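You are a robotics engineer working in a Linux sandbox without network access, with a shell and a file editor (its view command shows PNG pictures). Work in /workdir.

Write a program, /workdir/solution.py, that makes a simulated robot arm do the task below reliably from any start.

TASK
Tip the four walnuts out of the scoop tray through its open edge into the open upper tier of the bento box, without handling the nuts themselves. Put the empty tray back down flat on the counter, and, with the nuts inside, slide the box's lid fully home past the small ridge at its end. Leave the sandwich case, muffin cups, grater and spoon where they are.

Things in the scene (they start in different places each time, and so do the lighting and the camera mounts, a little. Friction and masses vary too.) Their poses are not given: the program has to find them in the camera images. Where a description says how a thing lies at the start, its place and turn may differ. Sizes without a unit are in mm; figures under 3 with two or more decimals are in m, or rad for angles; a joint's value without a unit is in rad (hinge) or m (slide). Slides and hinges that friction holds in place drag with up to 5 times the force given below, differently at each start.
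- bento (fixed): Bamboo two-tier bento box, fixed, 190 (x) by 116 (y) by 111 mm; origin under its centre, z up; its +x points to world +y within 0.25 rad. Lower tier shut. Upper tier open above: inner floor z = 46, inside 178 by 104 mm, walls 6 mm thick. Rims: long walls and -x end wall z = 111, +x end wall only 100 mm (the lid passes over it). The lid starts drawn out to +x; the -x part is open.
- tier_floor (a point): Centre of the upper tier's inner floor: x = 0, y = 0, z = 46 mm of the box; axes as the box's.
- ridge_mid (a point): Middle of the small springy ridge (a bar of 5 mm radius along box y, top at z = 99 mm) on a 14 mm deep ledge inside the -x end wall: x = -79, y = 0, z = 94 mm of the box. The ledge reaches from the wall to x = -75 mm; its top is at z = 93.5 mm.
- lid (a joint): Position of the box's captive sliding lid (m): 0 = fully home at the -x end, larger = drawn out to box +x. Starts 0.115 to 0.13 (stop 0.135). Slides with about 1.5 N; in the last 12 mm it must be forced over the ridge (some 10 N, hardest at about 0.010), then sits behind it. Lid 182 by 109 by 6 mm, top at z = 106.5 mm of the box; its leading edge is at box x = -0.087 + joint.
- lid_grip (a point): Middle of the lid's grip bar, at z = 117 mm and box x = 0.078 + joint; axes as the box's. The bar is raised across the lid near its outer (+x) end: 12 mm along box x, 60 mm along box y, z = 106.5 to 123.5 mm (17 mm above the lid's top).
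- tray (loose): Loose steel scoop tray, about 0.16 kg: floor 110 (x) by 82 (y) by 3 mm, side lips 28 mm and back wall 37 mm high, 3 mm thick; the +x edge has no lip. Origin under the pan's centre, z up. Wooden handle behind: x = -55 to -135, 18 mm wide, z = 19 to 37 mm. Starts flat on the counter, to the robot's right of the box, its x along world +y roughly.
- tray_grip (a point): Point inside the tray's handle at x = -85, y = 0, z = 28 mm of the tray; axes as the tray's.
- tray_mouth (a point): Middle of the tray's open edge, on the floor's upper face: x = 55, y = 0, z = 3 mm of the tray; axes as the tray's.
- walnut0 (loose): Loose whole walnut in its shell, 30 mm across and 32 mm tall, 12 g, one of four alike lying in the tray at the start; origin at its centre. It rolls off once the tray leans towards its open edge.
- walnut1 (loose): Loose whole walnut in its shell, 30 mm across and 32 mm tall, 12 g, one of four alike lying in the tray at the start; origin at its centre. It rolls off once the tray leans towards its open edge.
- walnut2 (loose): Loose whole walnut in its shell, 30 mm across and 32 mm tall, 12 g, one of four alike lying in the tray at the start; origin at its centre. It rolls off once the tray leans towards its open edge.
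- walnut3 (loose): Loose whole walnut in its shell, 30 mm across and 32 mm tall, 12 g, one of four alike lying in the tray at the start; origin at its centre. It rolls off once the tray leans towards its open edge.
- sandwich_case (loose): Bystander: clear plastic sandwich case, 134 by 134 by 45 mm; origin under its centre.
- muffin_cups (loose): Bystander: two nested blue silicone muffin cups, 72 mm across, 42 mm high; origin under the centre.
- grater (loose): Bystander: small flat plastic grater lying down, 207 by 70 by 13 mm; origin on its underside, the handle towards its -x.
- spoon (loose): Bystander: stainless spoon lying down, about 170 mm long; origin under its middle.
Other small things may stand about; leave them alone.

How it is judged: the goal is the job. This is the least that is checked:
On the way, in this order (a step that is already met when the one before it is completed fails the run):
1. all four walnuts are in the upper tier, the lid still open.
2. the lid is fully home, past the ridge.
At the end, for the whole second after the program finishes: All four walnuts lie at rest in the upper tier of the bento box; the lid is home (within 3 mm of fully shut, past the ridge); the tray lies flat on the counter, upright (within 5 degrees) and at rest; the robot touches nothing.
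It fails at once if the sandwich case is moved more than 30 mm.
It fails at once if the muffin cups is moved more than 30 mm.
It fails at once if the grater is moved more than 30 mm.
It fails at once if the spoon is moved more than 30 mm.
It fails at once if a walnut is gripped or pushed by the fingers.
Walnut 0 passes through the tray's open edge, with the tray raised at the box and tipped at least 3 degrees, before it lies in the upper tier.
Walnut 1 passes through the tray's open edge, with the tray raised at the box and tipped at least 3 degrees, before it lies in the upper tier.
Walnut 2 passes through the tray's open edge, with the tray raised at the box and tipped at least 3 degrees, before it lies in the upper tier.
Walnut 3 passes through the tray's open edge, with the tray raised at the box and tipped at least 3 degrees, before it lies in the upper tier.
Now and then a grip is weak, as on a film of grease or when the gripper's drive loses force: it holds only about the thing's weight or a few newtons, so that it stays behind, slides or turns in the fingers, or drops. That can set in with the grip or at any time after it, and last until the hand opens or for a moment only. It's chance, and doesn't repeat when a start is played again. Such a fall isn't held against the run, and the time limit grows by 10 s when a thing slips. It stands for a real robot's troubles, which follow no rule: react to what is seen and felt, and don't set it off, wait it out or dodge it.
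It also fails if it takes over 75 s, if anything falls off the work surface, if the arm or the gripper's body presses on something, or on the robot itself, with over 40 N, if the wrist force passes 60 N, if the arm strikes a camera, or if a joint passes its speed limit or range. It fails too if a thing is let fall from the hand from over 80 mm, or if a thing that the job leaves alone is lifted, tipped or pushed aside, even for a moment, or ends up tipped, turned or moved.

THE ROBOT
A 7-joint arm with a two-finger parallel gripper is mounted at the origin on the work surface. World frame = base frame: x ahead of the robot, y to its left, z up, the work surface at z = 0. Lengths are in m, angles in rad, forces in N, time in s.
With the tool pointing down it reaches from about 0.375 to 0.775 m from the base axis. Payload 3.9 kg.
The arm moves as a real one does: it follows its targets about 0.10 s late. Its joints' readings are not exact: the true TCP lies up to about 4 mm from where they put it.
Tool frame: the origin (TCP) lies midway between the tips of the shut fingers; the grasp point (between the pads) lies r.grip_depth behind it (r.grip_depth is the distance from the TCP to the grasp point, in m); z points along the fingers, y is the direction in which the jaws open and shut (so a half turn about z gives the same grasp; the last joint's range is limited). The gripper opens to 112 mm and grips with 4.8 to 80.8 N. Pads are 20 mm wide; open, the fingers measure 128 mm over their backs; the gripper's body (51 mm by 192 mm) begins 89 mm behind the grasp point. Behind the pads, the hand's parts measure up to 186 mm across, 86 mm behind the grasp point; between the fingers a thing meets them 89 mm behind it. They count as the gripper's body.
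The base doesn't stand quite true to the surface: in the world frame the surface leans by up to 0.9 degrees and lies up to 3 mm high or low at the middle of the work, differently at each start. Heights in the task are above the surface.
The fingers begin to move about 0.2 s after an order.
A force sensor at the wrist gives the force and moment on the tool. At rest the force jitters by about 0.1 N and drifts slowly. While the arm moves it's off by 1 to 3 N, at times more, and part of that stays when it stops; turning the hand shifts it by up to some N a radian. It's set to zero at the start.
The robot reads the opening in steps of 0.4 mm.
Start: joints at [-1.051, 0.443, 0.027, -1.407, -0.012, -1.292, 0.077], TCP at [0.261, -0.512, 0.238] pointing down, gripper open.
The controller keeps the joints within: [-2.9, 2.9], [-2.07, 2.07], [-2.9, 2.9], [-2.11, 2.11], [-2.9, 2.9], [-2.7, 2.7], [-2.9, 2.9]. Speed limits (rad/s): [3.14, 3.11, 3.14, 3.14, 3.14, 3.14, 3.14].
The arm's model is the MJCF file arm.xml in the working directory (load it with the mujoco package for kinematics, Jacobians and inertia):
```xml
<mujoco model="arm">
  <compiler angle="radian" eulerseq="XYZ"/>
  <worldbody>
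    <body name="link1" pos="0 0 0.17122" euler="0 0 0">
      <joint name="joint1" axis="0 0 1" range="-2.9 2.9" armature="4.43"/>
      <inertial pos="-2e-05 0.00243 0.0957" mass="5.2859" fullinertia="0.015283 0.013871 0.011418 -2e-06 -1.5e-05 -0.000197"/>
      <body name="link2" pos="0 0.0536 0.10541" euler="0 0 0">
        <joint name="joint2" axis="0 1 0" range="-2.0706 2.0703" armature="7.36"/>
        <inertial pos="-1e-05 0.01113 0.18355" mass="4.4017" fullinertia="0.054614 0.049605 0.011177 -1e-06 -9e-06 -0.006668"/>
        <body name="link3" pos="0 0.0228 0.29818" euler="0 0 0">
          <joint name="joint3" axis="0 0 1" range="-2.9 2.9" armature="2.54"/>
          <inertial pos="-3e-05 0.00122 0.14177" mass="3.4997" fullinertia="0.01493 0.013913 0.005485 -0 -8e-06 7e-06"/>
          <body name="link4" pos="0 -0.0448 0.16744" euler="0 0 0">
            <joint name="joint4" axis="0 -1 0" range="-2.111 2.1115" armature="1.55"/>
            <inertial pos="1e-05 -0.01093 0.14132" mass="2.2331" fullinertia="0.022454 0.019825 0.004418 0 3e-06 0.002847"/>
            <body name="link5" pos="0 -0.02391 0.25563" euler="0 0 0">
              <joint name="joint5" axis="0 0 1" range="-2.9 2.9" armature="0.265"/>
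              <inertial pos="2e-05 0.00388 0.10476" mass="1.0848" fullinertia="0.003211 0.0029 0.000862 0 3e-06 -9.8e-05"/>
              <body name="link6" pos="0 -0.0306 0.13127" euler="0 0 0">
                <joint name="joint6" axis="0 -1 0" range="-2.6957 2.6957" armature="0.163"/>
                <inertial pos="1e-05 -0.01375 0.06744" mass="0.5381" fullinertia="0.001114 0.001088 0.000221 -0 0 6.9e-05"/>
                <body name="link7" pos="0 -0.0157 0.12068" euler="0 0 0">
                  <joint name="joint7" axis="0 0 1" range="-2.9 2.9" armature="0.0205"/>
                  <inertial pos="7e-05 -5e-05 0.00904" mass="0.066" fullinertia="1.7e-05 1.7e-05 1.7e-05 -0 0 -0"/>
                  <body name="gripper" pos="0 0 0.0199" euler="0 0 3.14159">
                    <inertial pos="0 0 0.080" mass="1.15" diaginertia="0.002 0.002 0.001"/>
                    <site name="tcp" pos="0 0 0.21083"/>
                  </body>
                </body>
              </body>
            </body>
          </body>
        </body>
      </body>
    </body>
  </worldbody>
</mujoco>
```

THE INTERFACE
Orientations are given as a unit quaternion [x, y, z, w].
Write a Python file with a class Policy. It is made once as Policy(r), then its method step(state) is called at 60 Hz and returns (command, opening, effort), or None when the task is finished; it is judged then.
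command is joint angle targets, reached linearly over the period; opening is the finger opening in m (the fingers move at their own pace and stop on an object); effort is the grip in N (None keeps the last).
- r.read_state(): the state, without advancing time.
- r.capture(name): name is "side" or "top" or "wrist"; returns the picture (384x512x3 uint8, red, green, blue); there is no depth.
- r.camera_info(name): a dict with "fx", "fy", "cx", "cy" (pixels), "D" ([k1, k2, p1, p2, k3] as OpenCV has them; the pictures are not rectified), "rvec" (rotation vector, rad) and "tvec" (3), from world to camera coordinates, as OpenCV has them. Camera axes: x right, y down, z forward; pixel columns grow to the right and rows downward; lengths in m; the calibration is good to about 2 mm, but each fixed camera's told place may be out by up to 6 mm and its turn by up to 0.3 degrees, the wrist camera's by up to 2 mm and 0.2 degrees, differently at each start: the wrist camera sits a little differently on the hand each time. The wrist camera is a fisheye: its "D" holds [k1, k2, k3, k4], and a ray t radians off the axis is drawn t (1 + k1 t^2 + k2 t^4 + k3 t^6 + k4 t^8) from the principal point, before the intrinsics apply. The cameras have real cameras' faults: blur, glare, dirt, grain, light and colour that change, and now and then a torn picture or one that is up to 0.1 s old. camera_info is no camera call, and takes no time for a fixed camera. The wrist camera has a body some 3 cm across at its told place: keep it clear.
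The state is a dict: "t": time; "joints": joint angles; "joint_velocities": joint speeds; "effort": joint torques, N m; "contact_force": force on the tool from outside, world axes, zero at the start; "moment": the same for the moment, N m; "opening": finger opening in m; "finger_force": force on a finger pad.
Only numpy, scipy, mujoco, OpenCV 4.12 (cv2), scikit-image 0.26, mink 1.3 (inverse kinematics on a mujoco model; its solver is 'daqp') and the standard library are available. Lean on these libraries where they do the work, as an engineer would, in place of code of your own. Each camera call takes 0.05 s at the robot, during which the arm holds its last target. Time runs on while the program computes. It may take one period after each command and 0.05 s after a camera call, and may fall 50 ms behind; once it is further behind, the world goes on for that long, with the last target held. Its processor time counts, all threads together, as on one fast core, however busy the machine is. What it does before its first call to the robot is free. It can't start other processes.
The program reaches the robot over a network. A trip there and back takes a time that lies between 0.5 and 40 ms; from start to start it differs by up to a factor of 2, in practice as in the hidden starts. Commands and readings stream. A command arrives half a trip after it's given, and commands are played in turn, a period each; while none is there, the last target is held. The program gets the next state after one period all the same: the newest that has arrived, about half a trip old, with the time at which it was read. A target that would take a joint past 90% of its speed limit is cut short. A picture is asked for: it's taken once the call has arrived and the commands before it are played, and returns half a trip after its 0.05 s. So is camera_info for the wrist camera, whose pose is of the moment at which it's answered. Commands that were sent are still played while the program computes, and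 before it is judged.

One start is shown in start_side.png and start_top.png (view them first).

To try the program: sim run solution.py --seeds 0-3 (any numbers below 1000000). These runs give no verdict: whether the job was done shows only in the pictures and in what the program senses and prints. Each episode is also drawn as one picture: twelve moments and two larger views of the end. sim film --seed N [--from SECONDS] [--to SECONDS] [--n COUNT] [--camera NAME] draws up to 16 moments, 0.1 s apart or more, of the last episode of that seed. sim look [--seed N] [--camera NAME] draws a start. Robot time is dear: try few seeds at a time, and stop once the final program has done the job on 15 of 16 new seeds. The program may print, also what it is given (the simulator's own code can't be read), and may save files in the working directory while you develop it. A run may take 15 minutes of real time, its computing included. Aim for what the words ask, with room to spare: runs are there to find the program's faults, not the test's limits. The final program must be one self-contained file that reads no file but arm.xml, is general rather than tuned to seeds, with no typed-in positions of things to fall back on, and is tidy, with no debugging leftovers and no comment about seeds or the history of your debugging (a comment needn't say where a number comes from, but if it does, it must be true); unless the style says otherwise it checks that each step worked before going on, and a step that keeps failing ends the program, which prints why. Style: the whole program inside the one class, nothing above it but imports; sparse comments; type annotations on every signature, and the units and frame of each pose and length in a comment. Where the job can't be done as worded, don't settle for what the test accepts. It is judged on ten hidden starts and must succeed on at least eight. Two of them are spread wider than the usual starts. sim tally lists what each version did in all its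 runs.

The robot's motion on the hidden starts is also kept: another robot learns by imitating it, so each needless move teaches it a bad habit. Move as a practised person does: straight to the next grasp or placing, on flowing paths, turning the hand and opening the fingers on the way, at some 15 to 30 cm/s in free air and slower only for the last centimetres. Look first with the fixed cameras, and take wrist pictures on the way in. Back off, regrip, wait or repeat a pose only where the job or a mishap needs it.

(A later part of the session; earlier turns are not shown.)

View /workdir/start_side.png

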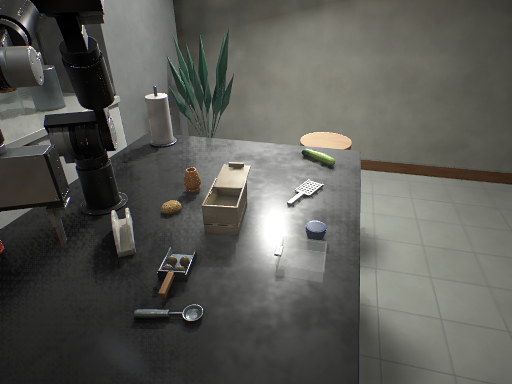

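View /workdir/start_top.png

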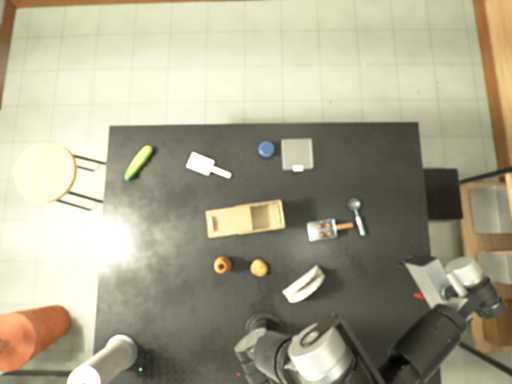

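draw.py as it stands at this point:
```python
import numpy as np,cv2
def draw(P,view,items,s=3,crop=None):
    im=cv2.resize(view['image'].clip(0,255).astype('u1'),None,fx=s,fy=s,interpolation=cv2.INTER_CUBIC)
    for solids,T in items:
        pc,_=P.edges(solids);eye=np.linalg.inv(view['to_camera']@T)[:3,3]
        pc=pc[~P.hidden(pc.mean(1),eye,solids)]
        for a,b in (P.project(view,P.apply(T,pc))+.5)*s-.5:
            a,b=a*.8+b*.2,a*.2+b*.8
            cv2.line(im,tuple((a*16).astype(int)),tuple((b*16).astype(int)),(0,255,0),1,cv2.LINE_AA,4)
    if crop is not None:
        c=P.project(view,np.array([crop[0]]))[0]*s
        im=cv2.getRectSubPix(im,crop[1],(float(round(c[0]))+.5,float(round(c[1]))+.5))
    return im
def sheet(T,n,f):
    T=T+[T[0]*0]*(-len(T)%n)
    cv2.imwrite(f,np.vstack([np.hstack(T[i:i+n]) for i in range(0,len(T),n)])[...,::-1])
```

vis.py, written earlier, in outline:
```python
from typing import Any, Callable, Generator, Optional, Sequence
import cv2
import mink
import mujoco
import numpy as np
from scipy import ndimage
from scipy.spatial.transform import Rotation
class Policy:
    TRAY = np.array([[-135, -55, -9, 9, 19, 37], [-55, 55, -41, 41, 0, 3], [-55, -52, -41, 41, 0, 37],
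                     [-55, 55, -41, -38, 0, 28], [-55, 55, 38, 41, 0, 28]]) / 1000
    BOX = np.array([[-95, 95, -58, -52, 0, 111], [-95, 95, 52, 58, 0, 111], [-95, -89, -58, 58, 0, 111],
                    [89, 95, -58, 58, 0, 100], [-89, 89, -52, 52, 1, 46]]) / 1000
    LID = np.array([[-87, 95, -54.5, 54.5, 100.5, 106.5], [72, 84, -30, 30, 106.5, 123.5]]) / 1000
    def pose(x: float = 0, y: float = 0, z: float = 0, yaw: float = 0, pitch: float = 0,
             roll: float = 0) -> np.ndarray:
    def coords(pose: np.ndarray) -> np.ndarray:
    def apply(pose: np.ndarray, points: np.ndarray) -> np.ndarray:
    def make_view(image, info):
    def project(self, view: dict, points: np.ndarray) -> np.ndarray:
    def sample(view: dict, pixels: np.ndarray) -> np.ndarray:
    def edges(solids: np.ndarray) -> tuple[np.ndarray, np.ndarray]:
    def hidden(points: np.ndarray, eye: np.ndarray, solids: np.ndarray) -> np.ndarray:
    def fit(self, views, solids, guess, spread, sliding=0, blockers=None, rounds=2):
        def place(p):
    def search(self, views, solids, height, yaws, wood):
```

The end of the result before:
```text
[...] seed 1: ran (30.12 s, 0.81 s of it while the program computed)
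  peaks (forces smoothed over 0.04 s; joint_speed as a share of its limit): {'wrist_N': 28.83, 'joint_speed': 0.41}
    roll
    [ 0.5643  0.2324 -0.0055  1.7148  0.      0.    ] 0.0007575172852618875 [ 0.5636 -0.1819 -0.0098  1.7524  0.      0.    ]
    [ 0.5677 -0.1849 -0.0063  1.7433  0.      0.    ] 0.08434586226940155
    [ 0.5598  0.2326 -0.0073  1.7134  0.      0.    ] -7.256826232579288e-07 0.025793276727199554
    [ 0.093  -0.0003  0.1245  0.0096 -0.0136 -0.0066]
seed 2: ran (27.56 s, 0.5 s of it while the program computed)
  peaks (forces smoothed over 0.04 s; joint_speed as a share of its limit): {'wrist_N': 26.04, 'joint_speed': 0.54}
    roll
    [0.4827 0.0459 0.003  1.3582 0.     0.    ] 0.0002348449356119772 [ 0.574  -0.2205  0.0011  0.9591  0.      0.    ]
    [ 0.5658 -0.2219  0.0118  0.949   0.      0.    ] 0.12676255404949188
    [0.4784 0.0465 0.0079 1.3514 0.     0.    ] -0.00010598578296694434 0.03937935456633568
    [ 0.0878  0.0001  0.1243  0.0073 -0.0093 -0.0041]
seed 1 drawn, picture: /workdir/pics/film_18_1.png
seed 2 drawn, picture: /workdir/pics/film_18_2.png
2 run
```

```bash
cd /workdir; cat > v3.py <<'E'
import pickle,sys,numpy as np
from draw import *
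T=[]
for s in sys.argv[1:]:
    log,pics=pickle.load(open(f'data/run{s}.pkl','rb'))
    for p in pics:
        if p[1]=='wrist':
            im=p[2].copy();cv2.putText(im,f'{s} {p[0]} {p[5]:.1f}',(5,370),0,.7,(255,255,0),2);T.append(im)
sheet(T,4,'a.png')
E
python v3.py 1 2; python -c "import matplotlib"
```

View /workdir/a.png

View /workdir/pics/film_18_2.png

```text
Traceback (most recent call last):
  File "<string>", line 1, in <module>
    import matplotlib
ModuleNotFoundError: No module named 'matplotlib'
```

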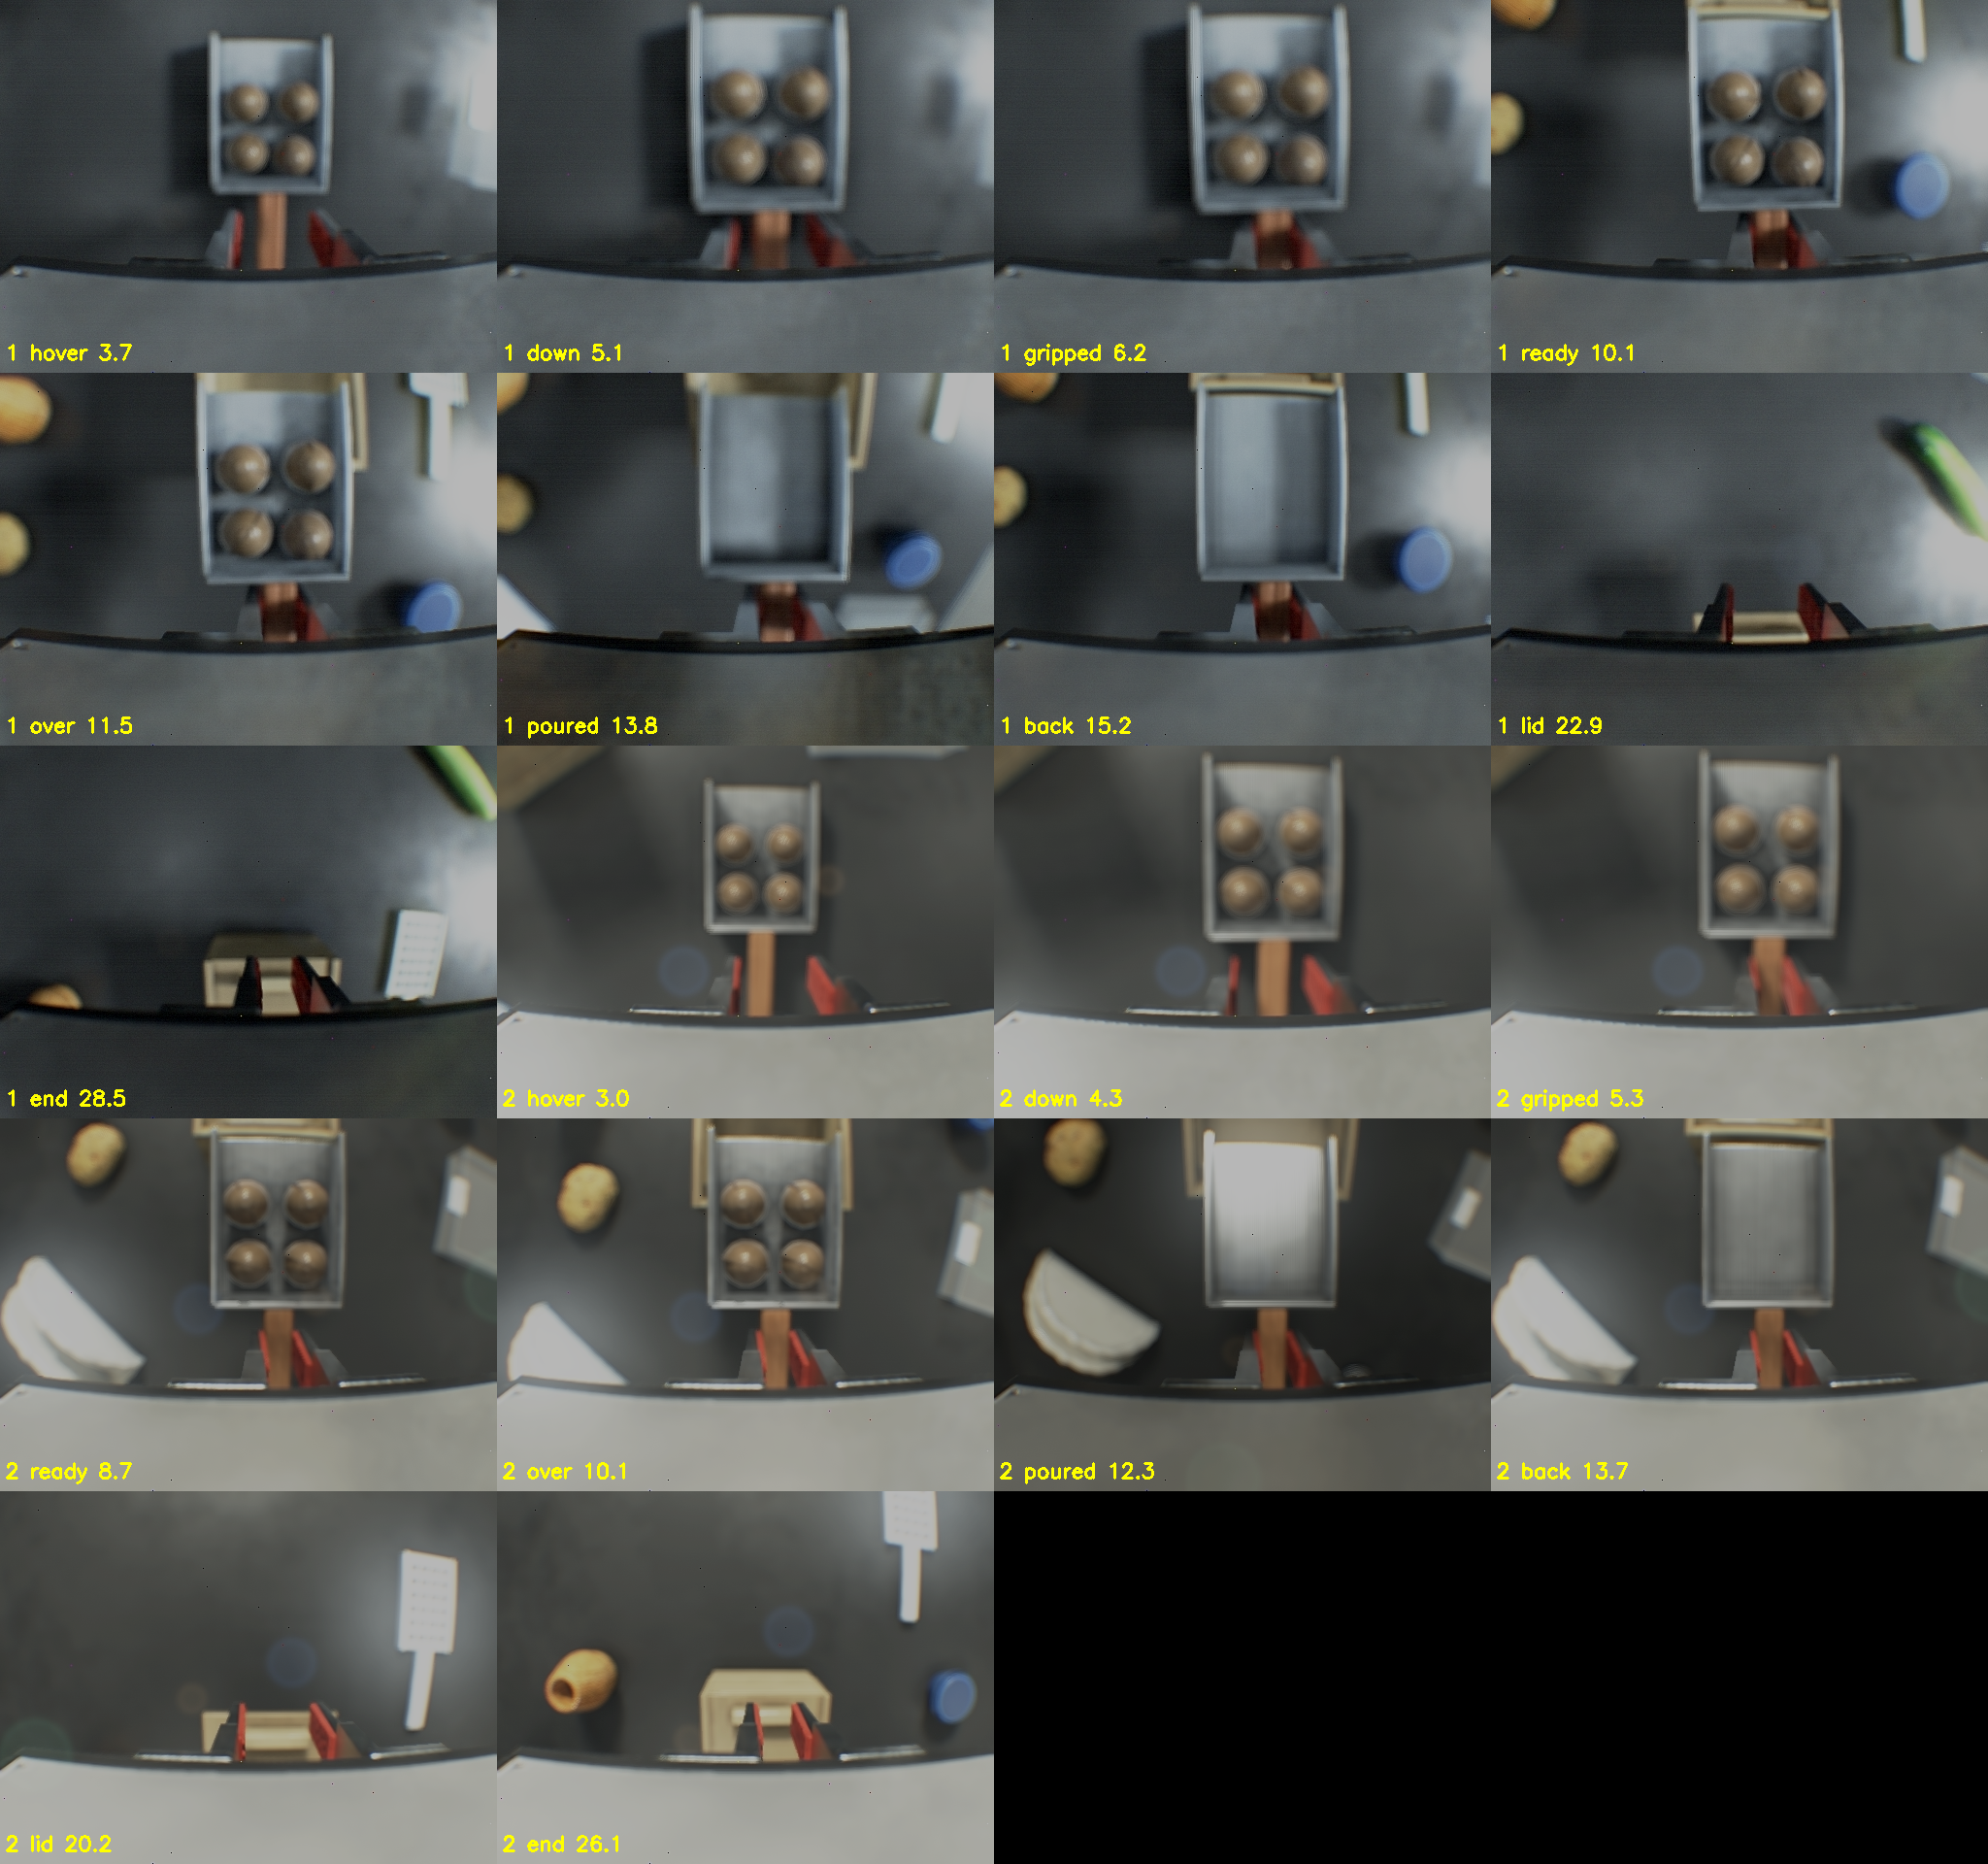

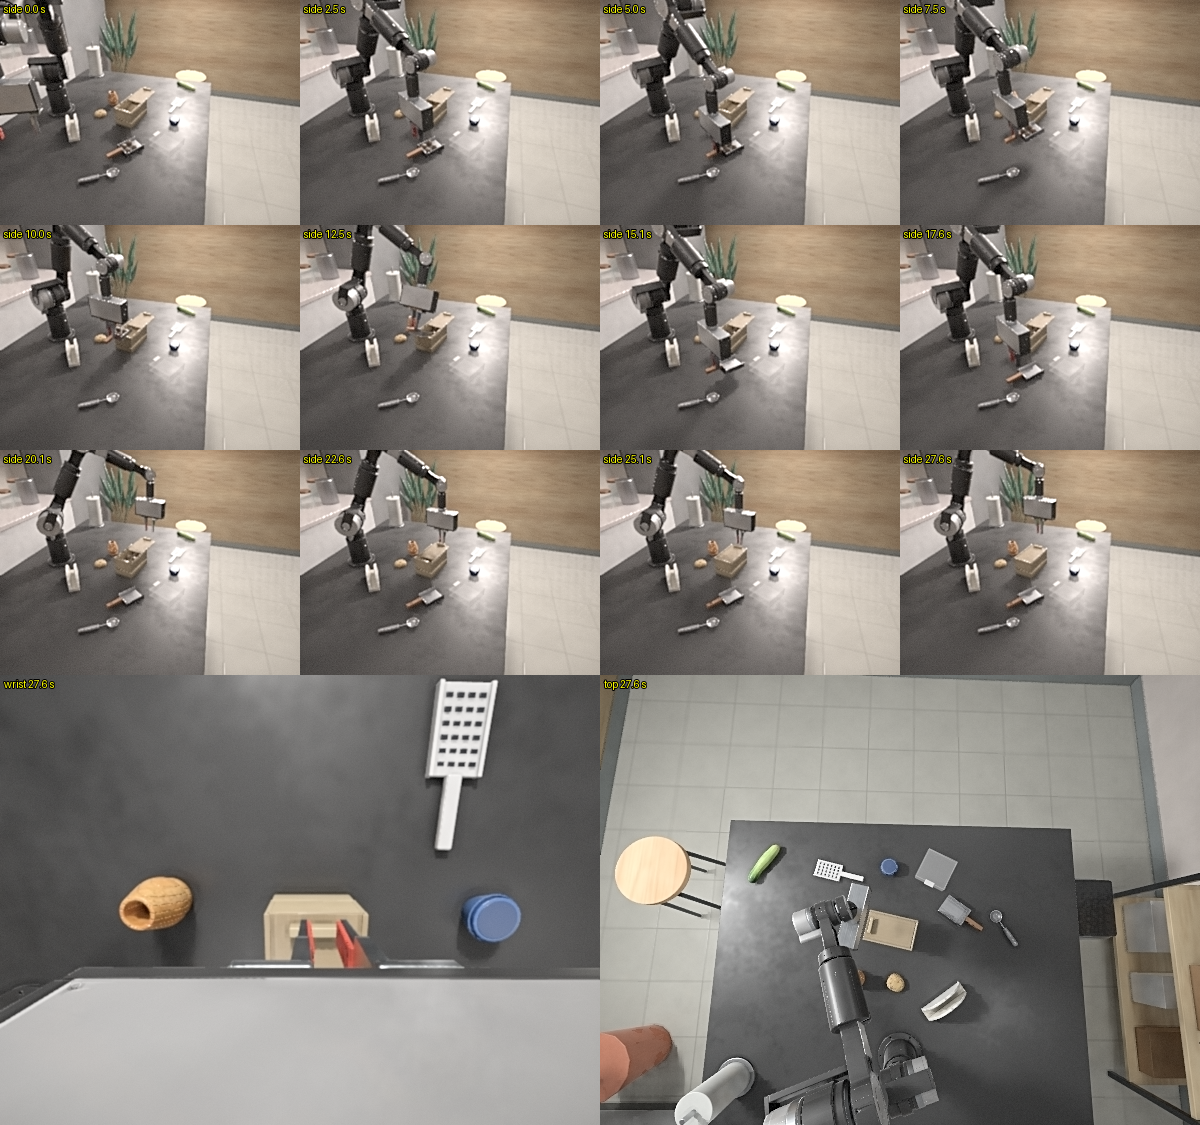

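```bash
cd /workdir; cat > plot.py <<'E'
import pickle,sys,numpy as np,cv2
from scipy.spatial.transform import Rotation as Ro
log,pics=pickle.load(open(f'data/run{sys.argv[1]}.pkl','rb'))
t=np.array([l[0]['t'] for l in log]);a,b=(float(sys.argv[2]),float(sys.argv[3])) if len(sys.argv)>3 else (0,t[-1])
log=[l for l in log if a<=l[0]['t']<=b];g=lambda k:np.array([l[0][k] for l in log]);t=g('t')
H=np.array([l[2] for l in log]);C=np.array([l[1] for l in log]);R=Ro.from_euler('ZYX',H[:,3:]).inv();Y=Ro.from_euler('Z',H[:,3:4]).inv()
rows=[('F yawframe',Y.apply(g('contact_force')).clip(-30,30)),('F clip',Y.apply(g('contact_force')).clip(-5,5)),('M hand',R.apply(g('moment')).clip(-.6,.6)),('xyz',H[:,:3]),('pitch roll',np.c_[H[:,4:],C[:,4]]),('speed',(np.linalg.norm(np.gradient(H[:,:3],axis=0),axis=1)/np.maximum(np.gradient(t),.01))[:,None]),('open mm/ff',np.c_[g('opening')*1e3,g('finger_force')]),('q',g('joints'))]
W,h=1800,210;im=np.full((h*len(rows),W,3),255,'u1');col=[(0,0,255),(0,160,0),(255,0,0),(0,0,0),(200,0,200),(200,200,0),(0,150,255)]
for i,(n,v) in enumerate(rows):
    lo,hi=v.min(),v.max();y=lambda u:i*h+h-8-(u-lo)/(hi-lo+1e-9)*(h-16);x=lambda u:60+(u-a)/(b-a)*(W-70)
    for s in np.arange(np.ceil(a),b):cv2.line(im,(int(x(s)),i*h),(int(x(s)),i*h+h),(220,)*3);cv2.putText(im,str(int(s)),(int(x(s)),i*h+h-2),0,.4,(0,0,0))
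    for u in np.linspace(lo,hi,5):cv2.line(im,(60,int(y(u))),(W,int(y(u))),(220,)*3);cv2.putText(im,f'{u:.3f}',(0,int(y(u))+4),0,.4,(0,0,0))
    for k in range(v.shape[1]):cv2.polylines(im,[np.c_[x(t),y(v[:,k])].astype('i4')],False,col[k],1,cv2.LINE_AA)
    cv2.putText(im,n,(70,i*h+22),0,.6,(0,0,0))
cv2.imwrite('p.png' if len(sys.argv)<5 else sys.argv[4],im)
E
python plot.py 1; python plot.py 2 0 27 q.png
cat > v4.py <<'E'
import pickle,sys,numpy as np
from draw import *
from vis import Policy
P=Policy();T=[];np.set_printoptions(precision=4,suppress=True,linewidth=200)
for s in sys.argv[1:]:
    log,pics=pickle.load(open(f'data/run{s}.pkl','rb'))
    for tag,n,im,info,H,t,box,tray in pics:
        v=P.make_view(im,info)
        if tag in('hover','down','gripped'):
            X,_,sc=P.fit([v],P.TRAY,tray,[.006,.006,.006,.04,0,0,0]);print(tag,P.coords(X),sc,P.coords(np.linalg.inv(v['to_camera']@H)))
            if tag!='down':T.append(draw(P,v,[(P.TRAY,X)])[:850,500:1200])
        if tag=='over':T.append(draw(P,v,[(P.bento(.122),box)])[:850,500:1200])
sheet(T,3,'a.png')
E
python v4.py 1 2
```

View /workdir/a.png

View /workdir/p.png

View /workdir/q.png

```text
hover [ 0.5677 -0.1849 -0.0063  1.7433  0.      0.    ] 0.08434586226940155 [ 0.0672  0.018   0.1796 -1.5704  0.0006  2.9221]
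down [ 0.5663 -0.1858 -0.0013  1.7452  0.      0.    ] 0.07452206313610077 [ 0.0672  0.018   0.1796 -1.5709  0.0006  2.9224]
gripped [ 0.5694 -0.1847 -0.0041  1.7696  0.      0.    ] 0.0707067921757698 [ 0.0673  0.0179  0.1796 -1.5706  0.0003  2.9228]
hover [ 0.5658 -0.2219  0.0118  0.949   0.      0.    ] 0.12676255404949188 [ 0.0672  0.018   0.1794 -1.5705  0.0006  2.9222]
down [ 0.5655 -0.222   0.0093  0.9452  0.      0.    ] 0.11190413683652878 [ 0.0669  0.0179  0.1796 -1.5715  0.0005  2.9226]
gripped [ 0.5655 -0.2216  0.0089  0.9368  0.      0.    ] 0.10948105156421661 [ 0.0672  0.018   0.1796 -1.5707  0.0004  2.9227]
```

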